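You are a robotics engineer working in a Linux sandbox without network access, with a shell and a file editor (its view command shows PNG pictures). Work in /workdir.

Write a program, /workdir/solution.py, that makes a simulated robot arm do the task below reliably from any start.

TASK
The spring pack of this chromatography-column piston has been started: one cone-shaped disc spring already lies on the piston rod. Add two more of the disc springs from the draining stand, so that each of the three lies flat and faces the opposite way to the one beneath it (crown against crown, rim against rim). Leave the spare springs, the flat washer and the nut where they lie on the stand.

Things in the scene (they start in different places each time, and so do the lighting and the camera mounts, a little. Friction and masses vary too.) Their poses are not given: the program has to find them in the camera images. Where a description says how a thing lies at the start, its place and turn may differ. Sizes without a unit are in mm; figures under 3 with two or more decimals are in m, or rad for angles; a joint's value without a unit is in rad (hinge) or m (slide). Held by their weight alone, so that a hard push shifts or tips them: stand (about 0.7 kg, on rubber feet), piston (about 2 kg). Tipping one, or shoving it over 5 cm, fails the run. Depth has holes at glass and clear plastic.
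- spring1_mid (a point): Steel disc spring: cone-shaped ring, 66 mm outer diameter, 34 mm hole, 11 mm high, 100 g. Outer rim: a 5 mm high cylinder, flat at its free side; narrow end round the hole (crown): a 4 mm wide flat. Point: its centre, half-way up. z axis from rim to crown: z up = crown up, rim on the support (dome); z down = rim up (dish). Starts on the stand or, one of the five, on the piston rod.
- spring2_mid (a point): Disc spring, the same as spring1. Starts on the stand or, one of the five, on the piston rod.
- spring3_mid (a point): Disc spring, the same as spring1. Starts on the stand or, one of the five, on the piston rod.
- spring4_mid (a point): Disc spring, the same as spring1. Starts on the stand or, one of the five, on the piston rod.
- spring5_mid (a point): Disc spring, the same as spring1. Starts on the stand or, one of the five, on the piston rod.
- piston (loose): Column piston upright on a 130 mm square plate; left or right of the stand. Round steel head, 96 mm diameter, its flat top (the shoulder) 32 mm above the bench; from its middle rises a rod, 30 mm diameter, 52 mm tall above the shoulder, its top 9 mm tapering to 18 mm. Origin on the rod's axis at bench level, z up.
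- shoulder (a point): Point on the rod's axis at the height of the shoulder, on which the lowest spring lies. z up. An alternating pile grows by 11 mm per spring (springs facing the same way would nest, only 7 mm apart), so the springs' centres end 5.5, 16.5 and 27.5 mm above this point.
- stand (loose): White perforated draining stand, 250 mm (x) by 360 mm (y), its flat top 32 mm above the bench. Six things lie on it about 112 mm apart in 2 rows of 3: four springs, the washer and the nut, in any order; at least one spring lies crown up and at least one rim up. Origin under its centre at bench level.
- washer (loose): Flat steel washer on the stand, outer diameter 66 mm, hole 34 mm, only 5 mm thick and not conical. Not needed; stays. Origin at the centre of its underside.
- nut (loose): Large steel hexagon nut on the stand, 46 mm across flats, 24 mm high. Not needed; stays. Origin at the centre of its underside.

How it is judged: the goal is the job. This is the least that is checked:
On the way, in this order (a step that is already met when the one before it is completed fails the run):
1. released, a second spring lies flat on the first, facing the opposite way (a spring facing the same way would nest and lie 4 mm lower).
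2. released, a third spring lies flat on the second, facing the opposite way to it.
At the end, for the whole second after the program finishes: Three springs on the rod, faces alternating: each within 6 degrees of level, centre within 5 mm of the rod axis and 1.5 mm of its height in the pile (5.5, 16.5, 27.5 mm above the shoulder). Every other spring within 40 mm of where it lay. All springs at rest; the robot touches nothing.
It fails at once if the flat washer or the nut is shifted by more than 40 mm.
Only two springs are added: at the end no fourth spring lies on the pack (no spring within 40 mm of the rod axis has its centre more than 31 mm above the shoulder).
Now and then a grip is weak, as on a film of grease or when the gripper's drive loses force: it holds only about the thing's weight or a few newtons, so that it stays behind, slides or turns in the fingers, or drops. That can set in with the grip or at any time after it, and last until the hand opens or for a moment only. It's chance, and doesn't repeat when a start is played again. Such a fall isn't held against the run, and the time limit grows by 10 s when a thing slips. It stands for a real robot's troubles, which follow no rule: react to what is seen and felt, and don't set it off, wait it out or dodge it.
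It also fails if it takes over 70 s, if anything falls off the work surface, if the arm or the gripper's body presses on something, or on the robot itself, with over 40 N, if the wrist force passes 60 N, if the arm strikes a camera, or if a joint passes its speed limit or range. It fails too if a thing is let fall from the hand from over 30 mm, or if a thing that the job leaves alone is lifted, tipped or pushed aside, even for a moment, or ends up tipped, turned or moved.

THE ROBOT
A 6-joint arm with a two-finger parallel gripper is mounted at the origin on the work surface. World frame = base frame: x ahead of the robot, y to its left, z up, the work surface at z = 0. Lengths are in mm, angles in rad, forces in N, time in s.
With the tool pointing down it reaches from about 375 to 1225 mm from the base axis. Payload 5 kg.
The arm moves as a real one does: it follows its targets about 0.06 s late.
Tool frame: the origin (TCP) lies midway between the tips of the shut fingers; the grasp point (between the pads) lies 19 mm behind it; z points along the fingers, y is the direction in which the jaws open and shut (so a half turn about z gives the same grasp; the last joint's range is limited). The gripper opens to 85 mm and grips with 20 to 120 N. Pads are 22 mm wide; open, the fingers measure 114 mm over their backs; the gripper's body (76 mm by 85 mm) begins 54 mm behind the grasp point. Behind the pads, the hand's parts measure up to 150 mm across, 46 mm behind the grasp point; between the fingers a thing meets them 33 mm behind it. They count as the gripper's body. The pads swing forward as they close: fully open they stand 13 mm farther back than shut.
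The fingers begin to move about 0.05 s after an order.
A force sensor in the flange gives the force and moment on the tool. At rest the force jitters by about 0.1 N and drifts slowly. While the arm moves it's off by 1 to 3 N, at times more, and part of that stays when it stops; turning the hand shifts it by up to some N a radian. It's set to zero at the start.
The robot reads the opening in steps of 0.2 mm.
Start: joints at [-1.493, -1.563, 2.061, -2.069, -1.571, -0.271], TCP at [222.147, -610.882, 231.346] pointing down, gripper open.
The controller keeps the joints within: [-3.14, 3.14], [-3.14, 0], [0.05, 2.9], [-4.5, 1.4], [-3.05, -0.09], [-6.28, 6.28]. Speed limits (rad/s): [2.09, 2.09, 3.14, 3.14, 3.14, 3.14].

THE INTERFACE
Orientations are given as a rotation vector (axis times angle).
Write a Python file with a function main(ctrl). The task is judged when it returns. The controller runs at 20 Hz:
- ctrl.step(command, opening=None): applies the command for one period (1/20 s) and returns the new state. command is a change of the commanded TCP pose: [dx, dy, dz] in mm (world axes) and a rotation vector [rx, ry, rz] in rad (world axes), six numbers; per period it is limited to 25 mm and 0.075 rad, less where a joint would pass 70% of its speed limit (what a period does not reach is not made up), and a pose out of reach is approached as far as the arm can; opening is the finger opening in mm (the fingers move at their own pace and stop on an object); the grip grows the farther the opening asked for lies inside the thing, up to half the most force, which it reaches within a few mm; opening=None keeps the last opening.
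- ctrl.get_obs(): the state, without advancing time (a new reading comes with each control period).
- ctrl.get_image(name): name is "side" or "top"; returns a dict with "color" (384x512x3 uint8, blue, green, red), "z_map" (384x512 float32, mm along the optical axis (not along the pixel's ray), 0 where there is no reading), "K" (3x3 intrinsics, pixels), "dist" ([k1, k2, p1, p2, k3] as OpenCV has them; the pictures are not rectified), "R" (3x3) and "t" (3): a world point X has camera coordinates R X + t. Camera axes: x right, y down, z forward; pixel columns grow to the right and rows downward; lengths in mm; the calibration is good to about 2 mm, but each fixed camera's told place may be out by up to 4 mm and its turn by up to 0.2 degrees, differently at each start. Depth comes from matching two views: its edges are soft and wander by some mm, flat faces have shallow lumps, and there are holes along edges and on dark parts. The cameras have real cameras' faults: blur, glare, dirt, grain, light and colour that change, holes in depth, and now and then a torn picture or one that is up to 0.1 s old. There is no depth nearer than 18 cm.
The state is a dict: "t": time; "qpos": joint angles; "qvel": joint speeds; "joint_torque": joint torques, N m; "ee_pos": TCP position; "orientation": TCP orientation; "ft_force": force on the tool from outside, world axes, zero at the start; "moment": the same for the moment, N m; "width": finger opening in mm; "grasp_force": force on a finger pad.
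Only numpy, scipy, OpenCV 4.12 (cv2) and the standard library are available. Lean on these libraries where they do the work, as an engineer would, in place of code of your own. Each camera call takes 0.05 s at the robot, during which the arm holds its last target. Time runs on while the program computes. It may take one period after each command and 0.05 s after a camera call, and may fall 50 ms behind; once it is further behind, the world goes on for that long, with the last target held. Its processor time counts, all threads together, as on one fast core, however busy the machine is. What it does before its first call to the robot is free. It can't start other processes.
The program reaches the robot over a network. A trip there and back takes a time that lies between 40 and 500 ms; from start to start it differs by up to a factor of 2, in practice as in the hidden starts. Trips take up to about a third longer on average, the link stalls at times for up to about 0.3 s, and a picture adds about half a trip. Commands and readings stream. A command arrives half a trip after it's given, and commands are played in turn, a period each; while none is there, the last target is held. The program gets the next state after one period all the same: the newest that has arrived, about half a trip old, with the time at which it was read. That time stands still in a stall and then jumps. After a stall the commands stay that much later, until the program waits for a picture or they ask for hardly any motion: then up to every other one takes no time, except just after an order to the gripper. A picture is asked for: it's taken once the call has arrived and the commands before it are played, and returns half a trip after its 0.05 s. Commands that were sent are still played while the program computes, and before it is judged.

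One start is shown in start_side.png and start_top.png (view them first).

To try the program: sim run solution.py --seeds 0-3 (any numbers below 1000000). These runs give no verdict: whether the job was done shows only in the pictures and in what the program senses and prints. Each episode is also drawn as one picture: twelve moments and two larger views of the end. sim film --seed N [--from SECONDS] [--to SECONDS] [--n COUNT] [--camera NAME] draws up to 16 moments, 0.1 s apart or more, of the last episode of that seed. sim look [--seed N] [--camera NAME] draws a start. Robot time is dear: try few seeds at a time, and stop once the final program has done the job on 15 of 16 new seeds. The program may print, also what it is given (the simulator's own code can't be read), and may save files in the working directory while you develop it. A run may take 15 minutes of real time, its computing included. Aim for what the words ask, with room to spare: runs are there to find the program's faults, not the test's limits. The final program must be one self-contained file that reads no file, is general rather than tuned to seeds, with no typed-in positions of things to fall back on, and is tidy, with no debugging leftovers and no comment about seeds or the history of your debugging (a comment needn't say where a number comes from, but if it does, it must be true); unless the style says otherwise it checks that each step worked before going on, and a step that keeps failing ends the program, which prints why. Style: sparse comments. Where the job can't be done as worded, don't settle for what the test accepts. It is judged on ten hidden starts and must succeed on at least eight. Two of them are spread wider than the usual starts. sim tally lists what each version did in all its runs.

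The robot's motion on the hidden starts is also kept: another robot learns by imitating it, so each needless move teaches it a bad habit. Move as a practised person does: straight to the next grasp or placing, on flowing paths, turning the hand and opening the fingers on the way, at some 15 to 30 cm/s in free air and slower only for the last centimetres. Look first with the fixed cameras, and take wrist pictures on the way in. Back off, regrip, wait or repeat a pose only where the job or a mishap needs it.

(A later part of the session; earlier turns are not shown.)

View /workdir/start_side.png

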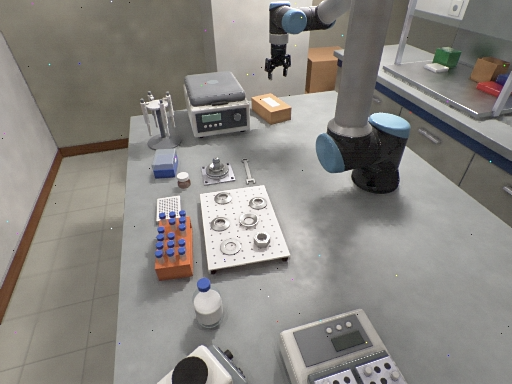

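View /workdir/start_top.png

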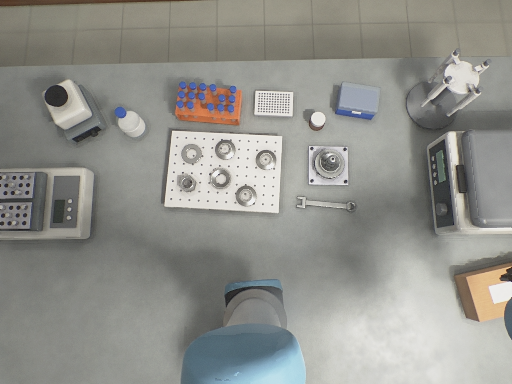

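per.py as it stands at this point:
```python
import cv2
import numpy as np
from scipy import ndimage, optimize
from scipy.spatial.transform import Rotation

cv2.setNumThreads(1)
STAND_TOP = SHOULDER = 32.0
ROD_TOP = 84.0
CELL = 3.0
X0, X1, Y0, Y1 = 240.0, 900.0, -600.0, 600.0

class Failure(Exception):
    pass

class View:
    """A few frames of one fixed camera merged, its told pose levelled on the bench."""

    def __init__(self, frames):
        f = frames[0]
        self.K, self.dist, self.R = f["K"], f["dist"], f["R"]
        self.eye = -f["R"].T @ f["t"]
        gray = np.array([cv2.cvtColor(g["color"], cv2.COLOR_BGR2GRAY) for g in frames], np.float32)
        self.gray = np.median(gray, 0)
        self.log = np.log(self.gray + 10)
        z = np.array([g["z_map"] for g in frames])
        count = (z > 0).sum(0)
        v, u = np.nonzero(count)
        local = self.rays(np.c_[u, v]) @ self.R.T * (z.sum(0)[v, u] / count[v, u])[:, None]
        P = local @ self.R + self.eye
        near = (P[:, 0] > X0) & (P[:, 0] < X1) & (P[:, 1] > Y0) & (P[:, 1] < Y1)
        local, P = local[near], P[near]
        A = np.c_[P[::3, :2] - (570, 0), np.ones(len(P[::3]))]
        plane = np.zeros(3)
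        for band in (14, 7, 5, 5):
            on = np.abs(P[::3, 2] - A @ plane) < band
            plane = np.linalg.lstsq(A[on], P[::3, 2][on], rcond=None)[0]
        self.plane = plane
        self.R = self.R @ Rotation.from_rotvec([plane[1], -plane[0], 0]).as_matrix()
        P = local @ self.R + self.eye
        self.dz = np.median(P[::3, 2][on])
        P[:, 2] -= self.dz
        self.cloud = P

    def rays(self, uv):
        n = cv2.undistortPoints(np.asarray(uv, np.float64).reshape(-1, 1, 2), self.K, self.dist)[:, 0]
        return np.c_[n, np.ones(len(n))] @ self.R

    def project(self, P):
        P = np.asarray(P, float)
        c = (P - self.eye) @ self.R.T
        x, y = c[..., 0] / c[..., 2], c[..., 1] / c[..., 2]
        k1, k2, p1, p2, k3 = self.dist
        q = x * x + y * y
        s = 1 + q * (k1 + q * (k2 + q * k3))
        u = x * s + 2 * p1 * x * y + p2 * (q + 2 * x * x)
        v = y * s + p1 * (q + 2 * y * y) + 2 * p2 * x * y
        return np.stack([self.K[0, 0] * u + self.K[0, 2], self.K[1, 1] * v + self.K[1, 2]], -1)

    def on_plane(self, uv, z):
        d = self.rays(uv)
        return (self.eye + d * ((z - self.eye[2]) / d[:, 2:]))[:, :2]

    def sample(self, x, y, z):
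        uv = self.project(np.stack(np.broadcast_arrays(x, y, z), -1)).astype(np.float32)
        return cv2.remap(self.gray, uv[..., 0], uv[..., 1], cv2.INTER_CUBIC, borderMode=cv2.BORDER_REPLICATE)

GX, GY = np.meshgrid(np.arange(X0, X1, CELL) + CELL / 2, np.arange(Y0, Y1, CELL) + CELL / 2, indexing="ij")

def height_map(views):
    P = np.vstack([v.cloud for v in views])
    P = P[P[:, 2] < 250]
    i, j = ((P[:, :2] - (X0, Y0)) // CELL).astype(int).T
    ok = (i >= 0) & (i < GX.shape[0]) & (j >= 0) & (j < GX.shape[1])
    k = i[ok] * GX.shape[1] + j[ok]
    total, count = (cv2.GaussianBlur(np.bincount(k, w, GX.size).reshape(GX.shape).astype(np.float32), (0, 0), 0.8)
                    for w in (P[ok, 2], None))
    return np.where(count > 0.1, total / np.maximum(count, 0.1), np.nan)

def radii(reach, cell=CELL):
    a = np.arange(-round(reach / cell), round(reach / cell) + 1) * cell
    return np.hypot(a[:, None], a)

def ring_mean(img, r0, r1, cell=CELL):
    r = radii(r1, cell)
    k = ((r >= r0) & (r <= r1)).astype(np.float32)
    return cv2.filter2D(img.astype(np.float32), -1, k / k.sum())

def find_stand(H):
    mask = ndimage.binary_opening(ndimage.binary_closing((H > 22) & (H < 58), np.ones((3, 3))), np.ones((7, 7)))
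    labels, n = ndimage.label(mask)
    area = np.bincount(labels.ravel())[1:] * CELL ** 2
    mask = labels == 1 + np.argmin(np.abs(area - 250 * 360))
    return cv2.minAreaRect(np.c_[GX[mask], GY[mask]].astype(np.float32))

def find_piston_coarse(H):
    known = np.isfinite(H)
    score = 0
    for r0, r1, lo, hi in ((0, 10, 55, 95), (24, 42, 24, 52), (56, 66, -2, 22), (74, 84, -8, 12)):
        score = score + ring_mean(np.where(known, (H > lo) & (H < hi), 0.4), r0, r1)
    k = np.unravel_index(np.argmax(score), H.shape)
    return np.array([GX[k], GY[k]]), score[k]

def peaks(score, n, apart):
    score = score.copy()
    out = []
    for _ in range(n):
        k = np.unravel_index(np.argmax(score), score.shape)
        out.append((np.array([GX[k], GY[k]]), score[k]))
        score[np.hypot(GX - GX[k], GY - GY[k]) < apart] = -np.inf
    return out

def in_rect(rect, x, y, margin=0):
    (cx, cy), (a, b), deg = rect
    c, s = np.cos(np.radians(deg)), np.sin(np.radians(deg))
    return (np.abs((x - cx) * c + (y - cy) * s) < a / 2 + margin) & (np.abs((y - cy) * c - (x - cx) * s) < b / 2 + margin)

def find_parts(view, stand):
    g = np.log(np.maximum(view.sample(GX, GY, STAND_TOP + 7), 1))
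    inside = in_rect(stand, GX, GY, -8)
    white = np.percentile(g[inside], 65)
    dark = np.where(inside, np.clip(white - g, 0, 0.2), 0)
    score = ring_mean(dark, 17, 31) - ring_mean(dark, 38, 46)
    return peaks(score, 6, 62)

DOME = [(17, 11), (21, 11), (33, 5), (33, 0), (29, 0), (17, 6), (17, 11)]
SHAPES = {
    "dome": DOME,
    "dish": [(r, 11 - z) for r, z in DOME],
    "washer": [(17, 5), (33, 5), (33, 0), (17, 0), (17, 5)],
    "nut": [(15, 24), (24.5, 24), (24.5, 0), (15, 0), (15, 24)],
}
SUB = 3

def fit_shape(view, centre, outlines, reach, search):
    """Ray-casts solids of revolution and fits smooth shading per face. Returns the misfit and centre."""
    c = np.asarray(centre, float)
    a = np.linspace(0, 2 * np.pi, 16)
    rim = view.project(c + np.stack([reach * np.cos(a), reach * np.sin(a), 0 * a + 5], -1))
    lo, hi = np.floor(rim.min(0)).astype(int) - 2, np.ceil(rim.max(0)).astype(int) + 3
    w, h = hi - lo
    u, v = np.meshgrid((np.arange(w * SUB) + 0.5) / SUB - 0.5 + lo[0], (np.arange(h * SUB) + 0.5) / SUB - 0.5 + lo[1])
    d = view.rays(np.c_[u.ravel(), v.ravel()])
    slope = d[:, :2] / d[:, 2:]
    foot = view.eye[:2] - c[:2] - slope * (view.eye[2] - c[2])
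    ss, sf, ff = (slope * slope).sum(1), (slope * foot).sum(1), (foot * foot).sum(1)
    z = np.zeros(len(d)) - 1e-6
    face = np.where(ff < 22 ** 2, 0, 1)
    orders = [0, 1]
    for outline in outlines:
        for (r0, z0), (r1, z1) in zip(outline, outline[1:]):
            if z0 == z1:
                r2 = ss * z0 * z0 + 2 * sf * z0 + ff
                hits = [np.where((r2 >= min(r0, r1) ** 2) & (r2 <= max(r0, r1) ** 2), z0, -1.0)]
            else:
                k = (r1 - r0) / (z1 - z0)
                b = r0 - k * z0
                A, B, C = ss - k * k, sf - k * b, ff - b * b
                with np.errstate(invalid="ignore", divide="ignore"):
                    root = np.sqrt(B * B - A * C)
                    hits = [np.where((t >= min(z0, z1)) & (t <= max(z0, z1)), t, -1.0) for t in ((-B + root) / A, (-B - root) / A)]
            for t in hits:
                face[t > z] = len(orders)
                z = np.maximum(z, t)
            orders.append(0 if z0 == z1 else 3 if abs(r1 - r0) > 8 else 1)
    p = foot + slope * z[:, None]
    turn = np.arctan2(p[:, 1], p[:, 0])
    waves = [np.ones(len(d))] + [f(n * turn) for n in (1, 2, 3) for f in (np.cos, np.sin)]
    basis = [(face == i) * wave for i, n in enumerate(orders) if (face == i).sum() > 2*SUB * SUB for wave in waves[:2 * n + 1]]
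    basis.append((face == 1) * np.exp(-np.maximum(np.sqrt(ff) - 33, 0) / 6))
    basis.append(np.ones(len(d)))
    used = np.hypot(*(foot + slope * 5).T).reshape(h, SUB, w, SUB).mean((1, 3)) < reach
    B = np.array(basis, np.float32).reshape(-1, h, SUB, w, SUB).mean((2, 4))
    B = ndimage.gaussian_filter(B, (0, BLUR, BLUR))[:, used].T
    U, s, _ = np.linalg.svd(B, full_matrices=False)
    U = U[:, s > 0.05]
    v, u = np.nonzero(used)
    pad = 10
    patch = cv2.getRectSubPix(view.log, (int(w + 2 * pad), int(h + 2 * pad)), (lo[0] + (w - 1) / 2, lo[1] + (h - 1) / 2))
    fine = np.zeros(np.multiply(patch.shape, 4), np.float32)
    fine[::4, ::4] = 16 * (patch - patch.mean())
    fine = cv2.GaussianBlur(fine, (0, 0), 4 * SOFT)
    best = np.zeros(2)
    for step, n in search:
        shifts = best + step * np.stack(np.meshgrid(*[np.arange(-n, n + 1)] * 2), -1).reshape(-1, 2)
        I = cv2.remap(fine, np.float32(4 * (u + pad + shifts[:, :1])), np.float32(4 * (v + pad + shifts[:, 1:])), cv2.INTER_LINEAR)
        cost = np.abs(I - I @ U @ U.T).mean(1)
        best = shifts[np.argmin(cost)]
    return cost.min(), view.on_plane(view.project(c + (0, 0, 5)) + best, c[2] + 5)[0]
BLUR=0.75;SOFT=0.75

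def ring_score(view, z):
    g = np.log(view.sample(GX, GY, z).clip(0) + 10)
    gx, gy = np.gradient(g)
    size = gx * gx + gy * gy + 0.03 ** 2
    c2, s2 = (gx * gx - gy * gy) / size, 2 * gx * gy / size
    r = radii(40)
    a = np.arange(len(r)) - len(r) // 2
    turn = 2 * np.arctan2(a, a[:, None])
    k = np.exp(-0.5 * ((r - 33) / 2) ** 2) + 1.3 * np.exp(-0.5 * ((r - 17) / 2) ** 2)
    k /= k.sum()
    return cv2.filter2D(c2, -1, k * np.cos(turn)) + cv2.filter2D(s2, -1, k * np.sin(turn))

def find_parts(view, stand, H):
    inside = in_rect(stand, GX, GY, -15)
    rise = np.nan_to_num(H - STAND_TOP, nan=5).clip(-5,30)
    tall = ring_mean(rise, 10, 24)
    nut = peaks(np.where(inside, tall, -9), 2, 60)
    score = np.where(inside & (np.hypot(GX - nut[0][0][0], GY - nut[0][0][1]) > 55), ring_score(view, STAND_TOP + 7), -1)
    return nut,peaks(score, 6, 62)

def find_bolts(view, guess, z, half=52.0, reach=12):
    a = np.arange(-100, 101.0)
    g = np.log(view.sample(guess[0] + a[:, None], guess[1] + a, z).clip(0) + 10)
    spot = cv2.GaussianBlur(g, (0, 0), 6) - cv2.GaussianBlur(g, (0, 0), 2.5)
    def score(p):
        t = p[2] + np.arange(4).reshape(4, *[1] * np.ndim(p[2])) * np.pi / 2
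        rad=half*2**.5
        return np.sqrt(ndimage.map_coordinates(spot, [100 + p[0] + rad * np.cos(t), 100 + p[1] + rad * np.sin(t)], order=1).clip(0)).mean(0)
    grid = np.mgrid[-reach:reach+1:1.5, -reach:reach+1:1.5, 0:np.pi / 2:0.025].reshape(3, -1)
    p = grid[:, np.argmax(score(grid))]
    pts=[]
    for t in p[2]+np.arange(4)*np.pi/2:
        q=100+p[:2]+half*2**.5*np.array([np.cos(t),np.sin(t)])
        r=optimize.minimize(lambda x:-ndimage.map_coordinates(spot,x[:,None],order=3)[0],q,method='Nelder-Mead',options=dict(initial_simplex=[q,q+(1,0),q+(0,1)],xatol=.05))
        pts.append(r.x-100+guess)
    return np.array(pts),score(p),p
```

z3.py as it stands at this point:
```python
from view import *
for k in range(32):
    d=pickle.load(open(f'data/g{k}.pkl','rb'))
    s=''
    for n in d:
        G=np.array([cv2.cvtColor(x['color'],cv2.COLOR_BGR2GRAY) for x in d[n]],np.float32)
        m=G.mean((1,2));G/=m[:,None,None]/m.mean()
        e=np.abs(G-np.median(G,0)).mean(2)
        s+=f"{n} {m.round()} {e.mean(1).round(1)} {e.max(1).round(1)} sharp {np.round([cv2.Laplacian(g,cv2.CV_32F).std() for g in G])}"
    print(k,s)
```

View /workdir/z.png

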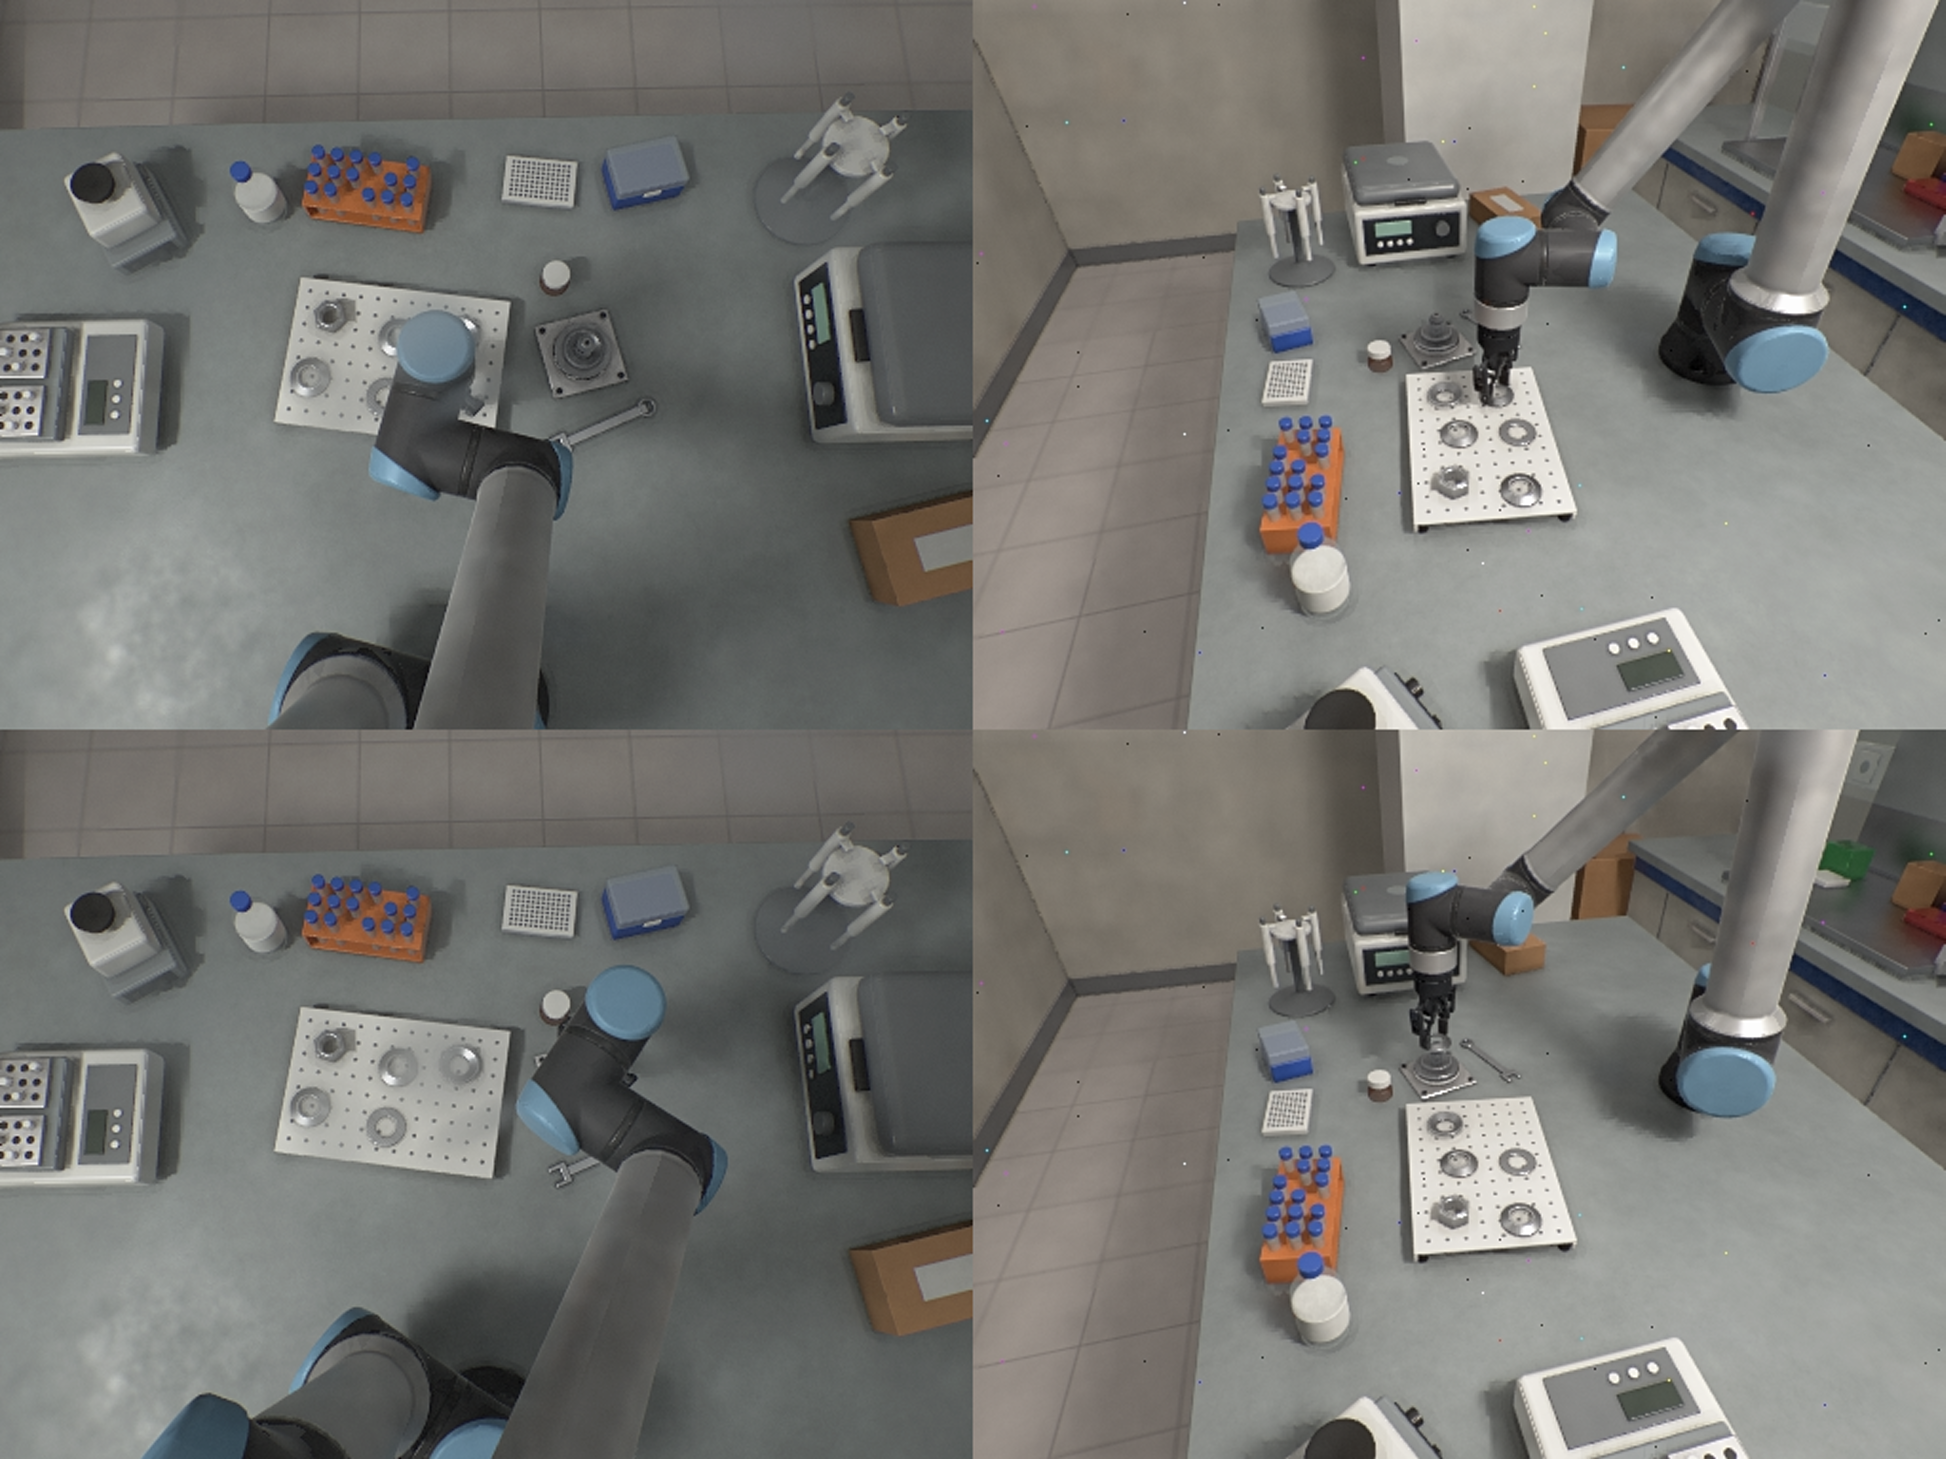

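```bash
cd /workdir; cat > solution.py <<'E'
"""Adds two disc springs to the pack on the piston rod, each facing the other way.

Millimetres, radians, newtons. A "dome" lies crown up, a "dish" rim up.
"""
from dataclasses import dataclass

import cv2
import numpy as np
from scipy import ndimage, optimize
from scipy.spatial.transform import Rotation

cv2.setNumThreads(1)

STAND_TOP = SHOULDER = 32.0
ROD_TOP, TAPER = 84.0, 9.0
THICK, RADIUS = 11.0, 33.0
BOLT_RADIUS, BOLT_HEIGHT = 76.0, 11.0
DOME, DISH = 1, -1
NAME = {DOME: "crown up", DISH: "rim up"}

# Outlines of solids of revolution, as (radius, height).
OUTLINE = {DOME: [(17, 11), (21, 11), (33, 5), (33, 0), (29, 0), (17, 5), (17, 11)]}
OUTLINE[DISH] = [(r, THICK - z) for r, z in OUTLINE[DOME]]
# Heights above a spring's underside: of the fingertips holding it, and of its hole's lower edge.
TIP_HEIGHT = {DOME: 1.3, DISH: 4.5}
HOLE_EDGE = {DOME: 5.0, DISH: 0.0}

DT = 0.05
SPEED, ACCEL, TURN_RATE = 280.0, 750.0, 1.0
OPEN, SQUEEZE = 82.0, 61.5
TRAVEL_HEIGHT = ROD_TOP + 20
MAX_TRIES = 5

CELL = 3.0
GX, GY = np.meshgrid(np.arange(200, 900, CELL), np.arange(-600, 600, CELL), indexing="ij")
UP = np.array([0.0, 0.0, 1.0])


class Failure(Exception):
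    """The job cannot go on."""


class Dropped(Exception):
    """The spring is no longer between the fingers."""


@dataclass(eq=False)
class Spring:
    xy: np.ndarray
    evidence: float  # positive for a dome, negative for a dish
    home: np.ndarray
    base: float = STAND_TOP
    axis: np.ndarray = None  # set while it lies askew

    @property
    def face(self):
        return DOME if self.evidence > 0 else DISH


def direction(angle):
    return np.array([np.cos(angle), np.sin(angle)])


# ---------------------------------------------------------------- seeing

class View:
    """Three frames of a fixed camera merged, with its told pose levelled on the bench."""

    def __init__(self, frames):
        first = frames[0]
        self.K, self.dist, self.R = first["K"], first["dist"], first["R"]
        self.eye = -self.R.T @ first["t"]
        gray = np.median([cv2.cvtColor(f["color"], cv2.COLOR_BGR2GRAY) for f in frames], axis=0)
        self.shade = np.log(gray + 10).astype(np.float32)

        depth = np.array([f["z_map"] for f in frames])
        count = (depth > 0).sum(0)
        v, u = np.nonzero(count)
        points = self.rays(np.c_[u, v]) * (depth.sum(0)[v, u] / count[v, u])[:, None] + self.eye
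        points = points[(points[:, 0] > GX.min()) & (points[:, 0] < GX.max()) & (np.abs(points[:, 1]) < GY.max())]
        rows, heights = np.c_[points[::3, :2], np.ones(len(points[::3]))], points[::3, 2]
        plane = np.zeros(3)
        for band in (14, 7, 5, 5):
            bench = np.abs(heights - rows @ plane) < band
            plane = np.linalg.lstsq(rows[bench], heights[bench], rcond=None)[0]
        level = Rotation.from_rotvec([plane[1], -plane[0], 0]).as_matrix()
        self.R = self.R @ level
        self.cloud = (points - self.eye) @ level + self.eye
        self.cloud[:, 2] -= np.median(self.cloud[::3][bench, 2])

    def rays(self, pixels):
        flat = cv2.undistortPoints(np.asarray(pixels, float).reshape(-1, 1, 2), self.K, self.dist)[:, 0]
        return np.c_[flat, np.ones(len(flat))] @ self.R

    def project(self, points):
        local = (np.asarray(points, float) - self.eye) @ self.R.T
        pixels = cv2.projectPoints(local.reshape(-1, 3), np.zeros(3), np.zeros(3), self.K, self.dist)[0]
        return pixels.reshape(*local.shape[:-1], 2)

    def on_plane(self, pixel, z):
        ray = self.rays(pixel)[0]
        return (self.eye + ray * (z - self.eye[2]) / ray[2])[:2]

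    def sample(self, x, y, z):
        """Log brightness at a 2-D array of world points."""
        pixels = self.project(np.stack(np.broadcast_arrays(x, y, z), -1)).astype(np.float32)
        return cv2.remap(self.shade, pixels, None, cv2.INTER_CUBIC, borderMode=cv2.BORDER_REPLICATE)

    def circles(self, xy, z, radii):
        """Log brightness round circles, one column per radius."""
        angle = np.linspace(0, 2 * np.pi, 48, endpoint=False)[:, None]
        return self.sample(xy[0] + np.cos(angle) * radii, xy[1] + np.sin(angle) * radii, z)


def look(ctrl):
    frames = [(ctrl.get_image("top"), ctrl.get_image("side")) for _ in range(3)]
    return [View(camera) for camera in zip(*frames)]


def height_map(views):
    points = np.vstack([view.cloud for view in views])
    points = points[points[:, 2] < 250]
    i, j = np.round((points[:, :2] - (GX.min(), GY.min())) / CELL).astype(int).T
    cells = np.ravel_multi_index((i, j), GX.shape, mode="clip")
    total, count = (ndimage.gaussian_filter(np.bincount(cells, weights, GX.size).reshape(GX.shape), 0.8)
                    for weights in (points[:, 2], np.ones(len(points))))
    return np.where(count > 0.1, total / np.maximum(count, 0.1), np.nan)


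def polar_kernel(reach):
    steps = np.arange(-round(reach / CELL), round(reach / CELL) + 1) * CELL
    return np.hypot(steps[:, None], steps), np.arctan2(steps, steps[:, None])


def ring_mean(grid, inner, outer):
    r = polar_kernel(outer)[0]
    kernel = (r >= inner) & (r <= outer)
    return cv2.filter2D(grid.astype(float), -1, kernel / kernel.sum())


def ring_score(view):
    """How well the edges round each cell follow a spring's rim and hole, whatever their contrast."""
    gx, gy = np.gradient(view.sample(GX, GY, STAND_TOP + 7))
    strength = gx * gx + gy * gy + 0.03 ** 2
    r, angle = polar_kernel(40)
    kernel = np.exp(-0.5 * ((r - RADIUS) / 2) ** 2) + 1.3 * np.exp(-0.5 * ((r - 17) / 2) ** 2)
    kernel /= kernel.sum()
    return (cv2.filter2D((gx * gx - gy * gy) / strength, -1, kernel * np.cos(2 * angle))
            + cv2.filter2D(2 * gx * gy / strength, -1, kernel * np.sin(2 * angle)))


def distance_from(xy):
    return np.hypot(GX - xy[0], GY - xy[1])


def peak(score, allowed=True):
    masked = np.where(allowed, score, -np.inf)
    k = np.argmax(masked)
    return np.array([GX.flat[k], GY.flat[k]]), masked.flat[k]


def find_stand(heights):
    """The outline of the stand's top."""
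    raised = ndimage.binary_closing((heights > 22) & (heights < 58), np.ones((3, 3)))
    labels, count = ndimage.label(ndimage.binary_opening(raised, np.ones((7, 7))))
    misfit = np.abs(np.bincount(labels.ravel())[1:] * CELL ** 2 / (250 * 360) - 1)
    if count == 0 or misfit.min() > 0.4:
        raise Failure("the stand is not in sight")
    top = labels == 1 + np.argmin(misfit)
    return cv2.boxPoints(cv2.minAreaRect(np.c_[GX[top], GY[top]].astype(np.float32)))


def find_piston(heights):
    """A rough place: rod, head, plate and bench as rings of falling height."""
    score = sum(ring_mean(np.where(np.isnan(heights), 0.4, (heights > low) & (heights < high)), inner, outer)
                for inner, outer, low, high in ((0, 10, 55, 95), (24, 42, 24, 52), (56, 66, -2, 22), (74, 84, -8, 12)))
    xy, value = peak(score)
    if value < 3:
        raise Failure("the piston is not in sight")
    return xy


def find_rod(top, guess):
    """The rod's axis, as the middle of the four dark bolts in the piston's plate."""
    steps = np.arange(-100, 101.0)
    patch = top.sample(guess[0] + steps[:, None], guess[1] + steps, BOLT_HEIGHT)
    spots = cv2.GaussianBlur(patch, (0, 0), 6) - cv2.GaussianBlur(patch, (0, 0), 2.5)

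    def cost(pose):
        angles = np.add.outer(np.arange(4) * np.pi / 2, pose[2] / BOLT_RADIUS)
        bolts = [100 + pose[0] + BOLT_RADIUS * np.cos(angles), 100 + pose[1] + BOLT_RADIUS * np.sin(angles)]
        return -np.sqrt(ndimage.map_coordinates(spots, bolts, order=1).clip(0)).mean(0)

    poses = np.mgrid[-15:16:1.5, -15:16:1.5, 0:BOLT_RADIUS * np.pi / 2:2].reshape(3, -1)
    start = poses[:, np.argmin(cost(poses))]
    best = optimize.minimize(cost, start, method="Nelder-Mead",
                             options={"initial_simplex": start + np.eye(4, 3), "xatol": 0.05})
    if best.fun > -0.25:
        raise Failure("the piston's plate is not in sight")
    return guess + best.x[:2]


def cast(foot, slope, outlines):
    """For rays foot + slope * z: the outline segment each hits first (-1: none), and the height there."""
    ss, sf, ff = (slope * slope).sum(1), (slope * foot).sum(1), (foot * foot).sum(1)
    segments = [pair for outline in outlines for pair in zip(outline, outline[1:])]
    hit, z = np.full(len(foot), -1), np.full(len(foot), -1e-6)
    for i, ((r0, z0), (r1, z1)) in enumerate(segments):
        if z0 == z1:
            r = np.sqrt(np.abs(ss * z0 * z0 + 2 * sf * z0 + ff))
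            heights = [np.where((r - r0) * (r - r1) <= 0, z0, -1.0)]
        else:
            k = (r1 - r0) / (z1 - z0)
            axis_r = r0 - k * z0
            a, b, c = ss - k * k, sf - k * axis_r, ff - axis_r ** 2
            with np.errstate(invalid="ignore", divide="ignore"):
                roots = [(-b + sign * np.sqrt(b * b - a * c)) / a for sign in (1, -1)]
                heights = [np.where((t - z0) * (t - z1) <= 0, t, -1.0) for t in roots]
        for t in heights:
            hit[t > z] = i
            z = np.maximum(z, t)
    return hit, z, segments


def fit_shape(view, origin, outlines, search, axis=UP, backdrop=None):
    """Slides a ray-cast solid with smoothly shaded faces up to `search` pixels over the picture.

    Returns the log of the least misfit and the pixel at which the spring's middle then lies.
    """
    sub, reach, pad = 3, 42.0, 12
    frame = Rotation.align_vectors(axis, UP)[0].as_matrix()
    angle = np.linspace(0, 2 * np.pi, 16)
    rim = view.project(origin + np.c_[reach * direction(angle).T, np.full(16, THICK / 2)] @ frame.T)
    low = np.floor(rim.min(0)).astype(int) - 2
    w, h = (np.ceil(rim.max(0)).astype(int) + 3 - low).tolist()
    v, u = (np.mgrid[:h * sub, :w * sub].reshape(2, -1) + 0.5) / sub - 0.5
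    rays, eye = view.rays(np.c_[u, v] + low) @ frame, (view.eye - origin) @ frame
    slope = rays[:, :2] / rays[:, 2:]
    foot = eye[:2] - slope * eye[2]
    hit, z, segments = cast(foot, slope, outlines)

    x, y = (foot + slope * z[:, None]).T
    r, angle = np.hypot(x, y), np.arctan2(y, x)
    waves = [np.ones(len(r))] + [wave(n * angle) for n in (1, 2, 3) for wave in (np.cos, np.sin)]
    around = (hit < 0) & (r >= 22)
    layers = [waves[0], around * np.exp(-np.maximum(r - RADIUS, 0) / 6)] + [around * wave for wave in waves[:3]]
    for i, ((r0, z0), (r1, z1)) in enumerate(segments):
        if (hit == i).sum() > 2 * sub * sub:
            terms = 1 if z0 == z1 else 7 if abs(r1 - r0) > 8 else 3
            layers += [(hit == i) * wave for wave in waves[:terms]]
    centre = tuple(low + (np.array([w, h]) - 1) / 2)
    if backdrop is not None:
        layers.append((hit < 0) * np.kron(cv2.getRectSubPix(backdrop.shade, (w, h), centre), np.ones((sub, sub))).ravel())
    layers = np.array(layers, np.float32).reshape(-1, h, sub, w, sub).mean((2, 4))
    used = np.hypot(*(foot + slope * THICK / 2).T).reshape(h, sub, w, sub).mean((1, 3)) < reach
    basis, weight, _ = np.linalg.svd(ndimage.gaussian_filter(layers, (0, 0.8, 0.8))[:, used].T, full_matrices=False)
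    basis = basis[:, weight > 0.05]

    # Gaussian upsampling blurs every sub-pixel shift alike, so that none is favoured.
    patch = cv2.getRectSubPix(view.shade, (w + 2 * pad, h + 2 * pad), centre)
    fine = np.zeros(np.multiply(patch.shape, 4), np.float32)
    fine[::4, ::4] = 16 * (patch - patch.mean())
    fine = cv2.GaussianBlur(fine, (0, 0), 3)
    pixels = np.argwhere(used)[:, ::-1] + pad
    shift = np.zeros(2)
    for step, n in ((0.5, round(search / 0.5)), (0.12, 2)):
        shifts = shift + step * np.mgrid[-n:n + 1, -n:n + 1].reshape(2, -1).T
        seen = cv2.remap(fine, np.float32(4 * (pixels + shifts[:, None])), None, cv2.INTER_LINEAR)
        misfit = np.abs(seen - seen @ basis @ basis.T).mean(1)
        shift = shifts[np.argmin(misfit)]
    return np.log(misfit.min() + 1e-6), view.project(origin + axis * THICK / 2) + shift


def read_spring(views, xy, base, side_offset=None, on_rod=False):
    """A level spring's evidence for being a dome, and its place as seen by each camera."""
    top = views[0]
    rod = [[(0, ROD_TOP - base), (9, ROD_TOP - base), (15, ROD_TOP - TAPER - base), (15, 0)]] if on_rod else []
    guesses = (xy, xy if side_offset is None else xy + side_offset)
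    searches = (0.5 if on_rod else 2, 3 if side_offset is None else 1)
    fits = {face: [fit_shape(view, np.r_[guess, base], [OUTLINE[face]] + rod, search)
                   for view, guess, search in zip(views, guesses, searches)] for face in (DOME, DISH)}
    places = {face: [view.on_plane(pixel, base + THICK / 2) for view, (_, pixel) in zip(views, fits[face])]
              for face in fits}
    evidence = sum(dish[0] - dome[0] for dome, dish in zip(fits[DOME], fits[DISH]))
    # The flat on top is brighter than the cone: round the hole on a dome, at the rim on a dish.
    crown = np.median(np.diff(top.circles(places[DOME][0], base + THICK, [24, 19])))
    rim = np.median(np.diff(top.circles(places[DISH][0], base + THICK, [27, 31])))
    evidence += crown - 1.5 * rim + 0.1
    return evidence, places[DOME if evidence > 0 else DISH]


class Scene:
    """Where things are, in the top camera's measure; `bias` turns that into the robot's."""

    def __init__(self, ctrl):
        self.first = views = look(ctrl)
        top = views[0]
        self.heights = height_map(views)
        self.stand = find_stand(self.heights)
        free = np.zeros(GX.shape, np.uint8)
        cv2.fillConvexPoly(free, np.int32((self.stand - (GX.min(), GY.min()))[:, ::-1] / CELL), 1)
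        free = ndimage.binary_erosion(free, iterations=5)

        nut, _ = peak(ring_mean(np.nan_to_num(self.heights - STAND_TOP, nan=5).clip(-5, 30), 10, 24), free)
        free &= distance_from(nut) > 55
        self.first_rings = ring_score(top)
        rings = []
        for _ in range(5):
            xy, score = peak(self.first_rings, free)
            free &= distance_from(xy) > 62
            if score > 0.28:
                rings.append((*read_spring(views, xy, STAND_TOP),))
        # A cone's shade changes round the ring; the flat washer's does not.
        shading = [top.circles(places[0], STAND_TOP + 5, [22, 25, 28]).mean(1).std() for _, places in rings]
        washer = np.argmin(shading) if len(rings) == 5 or min(shading, default=1) < 0.08 else None
        self.others = [nut] + [places[0] for i, (_, places) in enumerate(rings) if i == washer]
        rings = [ring for i, ring in enumerate(rings) if i != washer]
        if len(rings) < 2:
            raise Failure("fewer than two springs are in sight on the stand")
        self.springs = [Spring(places[0], evidence, places[0]) for evidence, places in rings]
        self.side_offset = np.median([places[1] - places[0] for _, places in rings], axis=0)
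        self.bias = 0.3 * self.side_offset

        self.rod = find_rod(top, find_piston(self.heights))
        evidence, _ = read_spring(views, self.rod, SHOULDER, self.side_offset, on_rod=True)
        self.pack = [Spring(self.rod, evidence, self.rod, SHOULDER)]

    @property
    def pack_top(self):
        return SHOULDER + THICK * len(self.pack)

    def choose(self):
        """The nearest spring that faces the other way than the top of the pack; doubtful ones last."""
        wanted = -self.pack[-1].face
        fitting = [s for s in self.springs if s.face == wanted]
        if not fitting:
            raise Failure(f"no spring lies {NAME[wanted]}")
        return min(fitting, key=lambda s: (s.xy is s.home, abs(s.evidence) < 0.15, np.linalg.norm(s.xy - self.rod)))

    def add_to_pack(self, spring):
        self.springs.remove(spring)
        self.pack.append(spring)

    def jaw_angle(self, spring, current):
        """The least turn of the hand that keeps the fingers clear of the spring's neighbours."""
        angles = current + np.radians(np.arange(-90, 90, 3))
        along, across = np.mgrid[-78:79:6, -12:13:6].reshape(2, -1)
        finger = (np.abs(along) >= 42) & (np.abs(along) <= 60)
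        jaw = direction(angles).T[:, None]
        hand = along[:, None] * jaw + across[:, None] * jaw[..., ::-1] * (-1, 1)
        neighbours = np.array(self.others + [s.xy for s in self.springs if s is not spring])
        gap = np.linalg.norm(spring.xy + hand[:, finger, None] - neighbours, axis=-1).min((1, 2)) - RADIUS
        cost = 10 * np.abs(angles - current) + 3 * np.maximum(10 - gap, 0)
        for xy, base in ((spring.xy, spring.base), (self.rod, self.pack_top)):
            cells = np.moveaxis((xy + hand - (GX.min(), GY.min())) / CELL, -1, 0)
            rise = ndimage.map_coordinates(np.nan_to_num(self.heights), cells, order=0) - base
            excess = np.where(finger, rise - 5, np.where(np.abs(along) > 60, rise - 35, 0))
            cost += 3 * excess.max(1).clip(0)
        if spring.axis is not None:
            cost += 400 * np.abs(spring.axis[:2] @ direction(angles))
        return angles[np.argmin(cost)]

    def find_again(self, ctrl, spring):
        """Looks for a spring that left the hand: it is on the rod, or a ring where there was none."""
        views = look(ctrl)
        self.heights = height_map(views)
        self.rod = find_rod(views[0], self.rod)
        rings = ring_score(views[0])
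        fresh = rings - np.where(distance_from(spring.home) < 15, 0, ndimage.maximum_filter(self.first_rings, 3).clip(0))
        allowed = (distance_from(self.rod) > 12) & (distance_from((self.rod + spring.home) / 2) < 450)
        for other in self.springs:
            if other is not spring:
                xy, score = peak(rings, distance_from(other.xy) < 15)
                if score > 0.28:
                    shifted = read_spring(views, xy, other.base, self.side_offset)[1][0]
                    if np.linalg.norm(shifted - other.xy) > 2:
                        other.xy[:] = shifted
                allowed &= distance_from(other.xy) > 8
        for xy in self.others:
            allowed &= distance_from(xy) > 8
        xy, score = peak(fresh, allowed)
        print('DBG fresh', xy, score)
        if score > 0.2:
            self.measure_pose(views, spring, xy)
            return
        evidence, _ = read_spring(views, self.rod, self.pack_top, self.side_offset, on_rod=True)
        print('DBG pack', evidence)
        if evidence * self.pack[-1].face > 0:
            raise Failure("a spring was lost and is not in sight")
        spring.evidence = evidence
        self.add_to_pack(spring)

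    def measure_pose(self, views, spring, xy):
        raise Failure("todo")


# ---------------------------------------------------------------- moving

def tip_setback(opening):
    """How far the fingertips stand behind the TCP: the pads swing on 57 mm links."""
    return 56.0 - np.sqrt(57.15 ** 2 - (opening / 2 - 5) ** 2)


def rounded_path(points, radii):
    """A polyline with its corners rounded, sampled densely."""
    points = np.array(points, float)
    t = np.linspace(0, 1, 30)[:, None]
    parts = [points[:1]]
    for before, corner, after, radius in zip(points, points[1:], points[2:], radii):
        entry, leave = (corner + (end - corner) * min(radius / max(np.linalg.norm(end - corner), 1e-6), share)
                        for end, share in ((parts[-1][-1], 1.0), (after, 0.8)))
        parts.append((1 - t) ** 2 * entry + 2 * t * (1 - t) * corner + t ** 2 * leave)
    path = np.vstack(parts + [points[-1:]])
    length = np.r_[0, np.cumsum(np.linalg.norm(np.diff(path, axis=0), axis=1))]
    s = np.linspace(0, length[-1], int(length[-1]) + 3)
    return s, np.column_stack([np.interp(s, length, column) for column in path.T])


class Arm:
    """Keeps the commanded pose: the hand points down, its jaws open along the angle `jaw`."""

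    def __init__(self, ctrl):
        self.ctrl = ctrl
        self.obs = ctrl.get_obs()
        self.history = [self.obs]
        self.pos = self.obs["ee_pos"].copy()
        frame = Rotation.from_rotvec(self.obs["orientation"]).as_matrix()
        self.jaw = np.arctan2(frame[1, 1], frame[0, 1])
        self.holding = False
        self.fresh = True

    def step(self, pos, jaw=None, opening=None):
        jaw = self.jaw if jaw is None else jaw
        obs = self.ctrl.step(np.r_[pos - self.pos, 0, 0, jaw - self.jaw], opening)
        self.pos, self.jaw = np.array(pos, float), jaw
        self.fresh = obs["t"] > self.obs["t"]
        self.obs = obs
        if self.fresh:
            self.history.append(obs)
        if self.holding and obs["grasp_force"] < 1 and obs["width"] < SQUEEZE + 1:
            self.holding = False
            raise Dropped

    def wait_for(self, done, seconds):
        for _ in range(round(seconds / DT)):
            if done(self.obs):
                return True
            self.step(self.pos)
        return done(self.obs)

    def loads(self, count=1):
        """The median of the last force readings; sideways it comes from the moment, which is steadier."""
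        lever = 0.28
        return np.median([(-o["moment"][1] / lever, o["moment"][0] / lever, o["ft_force"][2])
                          for o in self.history[-count:]], axis=0)

    def travel(self, points, radii=(), jaw=None, opening=None, end_speed=0.0):
        """One flowing move through rounded corners, turning the hand on the way."""
        s, path = rounded_path([self.pos, *points], radii)
        ds = s[1]
        if ds < 1e-3:
            return
        start_jaw, turn = self.jaw, 0.0 if jaw is None else jaw - self.jaw
        across = np.r_[0, np.cumsum(np.linalg.norm(np.diff(path[:, :2], axis=0), axis=1))]
        u = across / across[-1] if across[-1] > 60 else s / s[-1]
        angles = start_jaw + turn * u * u * (3 - 2 * u)
        bend = np.linalg.norm(np.gradient(np.gradient(path, ds, axis=0), ds, axis=0), axis=1)
        limit = np.minimum(np.sqrt(1.3 * ACCEL / (bend + 1e-9)), TURN_RATE / (np.abs(np.gradient(angles, ds)) + 1e-9))
        limit = limit.clip(0, SPEED)
        limit[[0, -1]] = 0, end_speed
        speed = np.sqrt((limit ** 2 + 2 * ACCEL * np.abs(s[:, None] - s)).min(1))
        times = np.r_[0, np.cumsum(2 * ds / (speed[1:] + speed[:-1]))]
        for t in np.linspace(0, times[-1], int(np.ceil(times[-1] / DT)) + 1)[1:]:
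            self.step(np.array([np.interp(t, times, column) for column in path.T]), np.interp(t, times, angles), opening)

    def hop(self, target, height, jaw=None, opening=None, end_speed=0.0, radii=(25, 25)):
        """Up to the TCP height given, across and straight down, keeping away from the base."""
        points, corners = [np.r_[target[:2], height], target], [radii[1]]
        start = self.pos[:2]
        line = start + np.linspace(0, 1, 21)[:, None] * (target[:2] - start)
        reach = np.linalg.norm(line, axis=1)
        if reach.min() < min(430, reach[0], reach[-1]) - 15:
            points.insert(0, np.r_[line[10] / reach[10] * min(reach[0], reach[-1], 480), max(height, (height + self.pos[2]) / 2)])
            corners.insert(0, 200)
        if self.pos[2] < height - 3:
            points.insert(0, np.r_[start, height])
            corners.insert(0, radii[0])
        self.travel(points, corners, jaw, opening, end_speed)

    def lower(self, floor, speed_at, comply=False):
        """Goes down until something bears the load or the TCP is at `floor`; returns the height of the touch.

        With `comply` the hand gives way to side forces, so that the rod's taper centres the spring.
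        """
        zero = self.loads(9)
        idle = 0
        while idle < 4:
            force = self.loads() - zero
            if force[2] > 5 + np.linalg.norm(force[:2]):
                return self.obs["ee_pos"][2]
            move = np.zeros(3)
            speed = speed_at(self.pos[2])
            side = np.linalg.norm(force[:2])
            if comply and side > 1.3:
                speed = min(speed, 6.0 if self.obs["ee_pos"][2] > floor + 25 else 15.0)
                move[:2] = 0.35 * force[:2] / side * self.fresh
            elif abs(force[2]) < 2 and self.fresh:
                zero[2] += 0.1 * force[2]
            if self.fresh:
                move[2] = -min(speed * DT, self.pos[2] - floor)
            idle += self.fresh and self.obs["ee_pos"][2] < floor + 0.4
            self.step(self.pos + move)
        return None

    def release(self):
        self.holding = False
        self.step(self.pos, opening=OPEN)
        if not self.wait_for(lambda o: o["width"] > 67, 1.5):
            raise Failure("the gripper does not open")


# ---------------------------------------------------------------- the job

def pick(arm, scene, spring):
    """Grips a spring by its rim. Returns the height of its underside above the TCP."""
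    xy = spring.xy + scene.bias
    tips = spring.base + TIP_HEIGHT[spring.face]
    arm.hop(np.r_[xy, tips + 8 - tip_setback(OPEN)], TRAVEL_HEIGHT - tip_setback(OPEN),
            scene.jaw_angle(spring, arm.jaw), OPEN, end_speed=70, radii=(22, 45))
    for rest in (5.2, 3.0, 1.6, 0.8):
        arm.step(np.r_[xy, tips + rest - tip_setback(OPEN)])
    # The hand rises as the pads swing forward, so that their tips stay level with the rim.
    for opening in np.linspace(OPEN, SQUEEZE, 9)[1:]:
        arm.step(np.r_[xy, tips + 0.5 - tip_setback(max(opening, 63))], opening=opening)
    if not arm.wait_for(lambda o: o["grasp_force"] > 10 and o["width"] < 68, 0.8):
        raise Dropped
    arm.holding = True
    return spring.base - arm.pos[2]


def thread(arm, scene, spring, underside):
    """Lowers the held spring over the rod. Returns how far above its seat it came to rest."""
    target = scene.rod + scene.bias
    seat = scene.pack_top - underside
    taper_end = ROD_TOP - TAPER - HOLE_EDGE[spring.face] - underside
    arm.hop(np.r_[target, ROD_TOP + 4 - underside], TRAVEL_HEIGHT - underside, end_speed=45, radii=(45, 14))

    def speed_at(z):
        return min(np.interp(z - taper_end, [-5, -1, 4, 10], [45, 12, 12, 45]), np.interp(z - seat, [0.8, 7], [5, 45]))

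    touch = arm.lower(seat - 2.2, speed_at, comply=True)
    print('DBG shift', arm.pos[:2] - target, 'jaw', direction(arm.jaw), 'touch', None if touch is None else touch - seat)
    scene.bias = scene.bias + direction(arm.jaw) * (direction(arm.jaw) @ (arm.pos[:2] - target))
    return -np.inf if touch is None else touch - seat


def add_spring(arm, scene):
    spring = scene.choose()
    underside = pick(arm, scene, spring)
    gap = thread(arm, scene, spring, underside)
    arm.release()
    scene.add_to_pack(spring)
    print(f"spring {len(scene.pack)} lies on the pack, {NAME[spring.face]}")


def main(ctrl):
    try:
        scene = Scene(ctrl)
        print('DBG', scene.rod, scene.side_offset, np.round([s.evidence for s in scene.pack + scene.springs], 2))
        arm = Arm(ctrl)
        while len(scene.pack) < 3:
            add_spring(arm, scene)
        arm.travel([np.r_[arm.pos[:2], TRAVEL_HEIGHT]])
    except (Failure, Dropped) as reason:
        print(f"stopped: {reason!r}")
E
cat > off.py <<'E'
import pickle,sys,time,numpy as np,solution as S
np.set_printoptions(suppress=True,precision=2,linewidth=170)
class C:
    def __init__(s,k):s.d=pickle.load(open(f'data/g{k}.pkl','rb'));s.i={'top':0,'side':0}
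    def get_image(s,n):s.i[n]+=1;return s.d[n][(s.i[n]-1)%3]
if __name__=='__main__':
  for k in range(32):
    t=time.process_time();sc=S.Scene(C(k));t=time.process_time()-t
    print(k,'%.2fs'%t,sc.rod,sc.side_offset,'%.2f'%sc.pack[0].evidence,np.array([s.evidence for s in sc.springs]),len(sc.others),np.degrees([sc.jaw_angle(s,-2.79)+2.79 for s in sc.springs]))
E
OMP_NUM_THREADS=1 python3 off.py
```

```text
0 0.29s [ 552.22 -172.26] [-1.44  2.17] -0.34 [ 0.59  0.59  0.32 -0.29] 2 [0. 0. 0. 0.]
1 0.25s [503.7  244.43] [-0.3   5.51] 0.85 [ 0.99 -0.88  0.9  -1.4 ] 2 [0. 0. 0. 0.]
2 0.26s [ 471.72 -173.32] [2.42 0.78] -0.85 [-1.    0.88  0.89  0.62] 2 [0. 0. 0. 0.]
3 0.25s [510.82 211.87] [3.85 0.79] -0.38 [ 1.02  0.87  0.67 -0.82] 2 [0. 0. 0. 0.]
4 0.26s [ 556.42 -133.38] [2.69 4.63] -0.28 [ 0.61  0.46  0.53 -1.29] 2 [ 9.  0.  9. 27.]
5 0.23s [472.37 158.13] [ 2.22 -1.37] 0.71 [-0.79 -0.58  0.72  0.71] 2 [  0.   0.   0. -63.]
6 0.26s [638.01 281.03] [6.18 3.14] 0.54 [ 1.28  0.56 -0.82 -1.42] 2 [0. 0. 0. 0.]
7 0.27s [ 575.96 -207.  ] [-0.15  0.91] 0.47 [ 0.92  0.92 -0.77 -0.69] 2 [  0.  21.   0. -42.]
8 0.25s [ 592.51 -219.81] [ 4.95 -4.57] 0.62 [ 0.66 -0.84  0.79 -0.52] 2 [0. 0. 0. 0.]
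9 0.26s [ 610.46 -222.46] [-1.3   0.08] -0.41 [ 0.87  0.99  1.29 -0.59] 2 [ 0. 24. 24.  9.]
10 0.24s [583.48 179.5 ] [0.13 3.39] -0.35 [ 0.72 -0.84  0.88  0.93] 2 [0. 0. 3. 0.]
11 0.26s [ 522.37 -186.64] [0.43 6.85] 0.87 [ 0.55  1.06 -0.38 -1.16] 2 [0. 0. 0. 0.]
12 0.23s [410.27 118.26] [ 4.74 -0.06] 0.61 [ 1.03  0.9  -1.06 -0.8 ] 2 [6. 0. 6. 0.]
13 0.25s [660.02 217.01] [ 2.96 -2.79] -0.90 [ 0.77  0.47  0.84 -1.17] 2 [15.  0.  0.  0.]
14 0.25s [504.29  74.82] [ 2.12 -2.29] -0.59 [ 0.48  0.87  0.79 -0.46] 2 [0. 0. 0. 0.]
15 0.25s [ 479.   -254.98] [-2.13  5.31] 1.60 [ 1.06  1.05 -0.77 -1.2 ] 2 [0. 0. 0. 0.]
16 0.25s [516.04  75.96] [ 5.3  -4.95] -0.80 [ 1.15  0.89  0.9  -1.11] 2 [0. 0. 0. 0.]
17 0.25s [465.51 219.32] [0.7  2.88] -0.43 [ 0.33  1.11  0.8  -1.11] 2 [12.  0.  0.  0.]
18 0.27s [ 497.51 -168.62] [ 1.52 -3.04] 0.40 [ 0.68 -0.36  0.38 -0.59] 2 [15.  9.  0. 15.]
19 0.25s [615.51 269.02] [ 1.98 -6.89] -1.38 [ 1.31  1.07  1.11 -0.6 ] 2 [3. 3. 0. 0.]
20 0.26s [493.49 235.59] [ 0.98 -0.39] -0.29 [ 0.93 -0.87  0.42  0.55] 2 [0. 0. 0. 0.]
21 0.29s [585.64 234.31] [4.06 2.95] 1.27 [ 0.51 -0.55  0.6  -0.84] 2 [ 0. 24.  0.  0.]
22 0.29s [ 607.63 -267.5 ] [-2.92  2.19] 0.30 [ 1.39  1.06 -2.07 -1.77] 2 [0. 0. 0. 0.]
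23 0.29s [ 588.34 -208.74] [2.1  0.94] 1.10 [ 0.89 -0.56  1.07 -1.19] 2 [0. 0. 0. 0.]
24 0.27s [452.47 213.48] [ 3.8  -4.36] 0.90 [ 0.62  0.83 -0.5  -0.47] 2 [  0.   0. -24.   0.]
25 0.28s [ 562.45 -181.59] [ 0.07 -0.04] 0.82 [ 0.78  0.91 -1.08 -0.88] 2 [9. 0. 0. 0.]
26 0.27s [ 623.61 -241.14] [5.67 2.18] -0.14 [ 0.92  1.14  0.49 -0.42] 2 [24.  6.  0.  0.]
27 0.27s [547.8  180.69] [-2.49  1.92] 0.66 [ 0.29  0.7  -0.7  -0.95] 2 [0. 0. 0. 0.]
28 0.29s [ 515.6  -197.83] [1.61 1.37] 0.50 [ 1.05  1.06 -1.02 -1.26] 2 [ 0.  0. 12.  0.]
29 0.30s [ 526.98 -132.25] [-0.22  2.01] 0.28 [ 1.14  1.14 -1.78 -1.01] 2 [21.  0.  0.  0.]
30 0.27s [ 515.81 -135.74] [9.26 0.68] -0.54 [ 1.41  1.1   1.35 -1.  ] 2 [ 0.  0. 15. 15.]
31 0.27s [645.09 189.99] [-3.98 -0.98] 0.43 [ 0.76  0.76 -0.78 -0.41] 2 [0. 0. 0. 0.]
```

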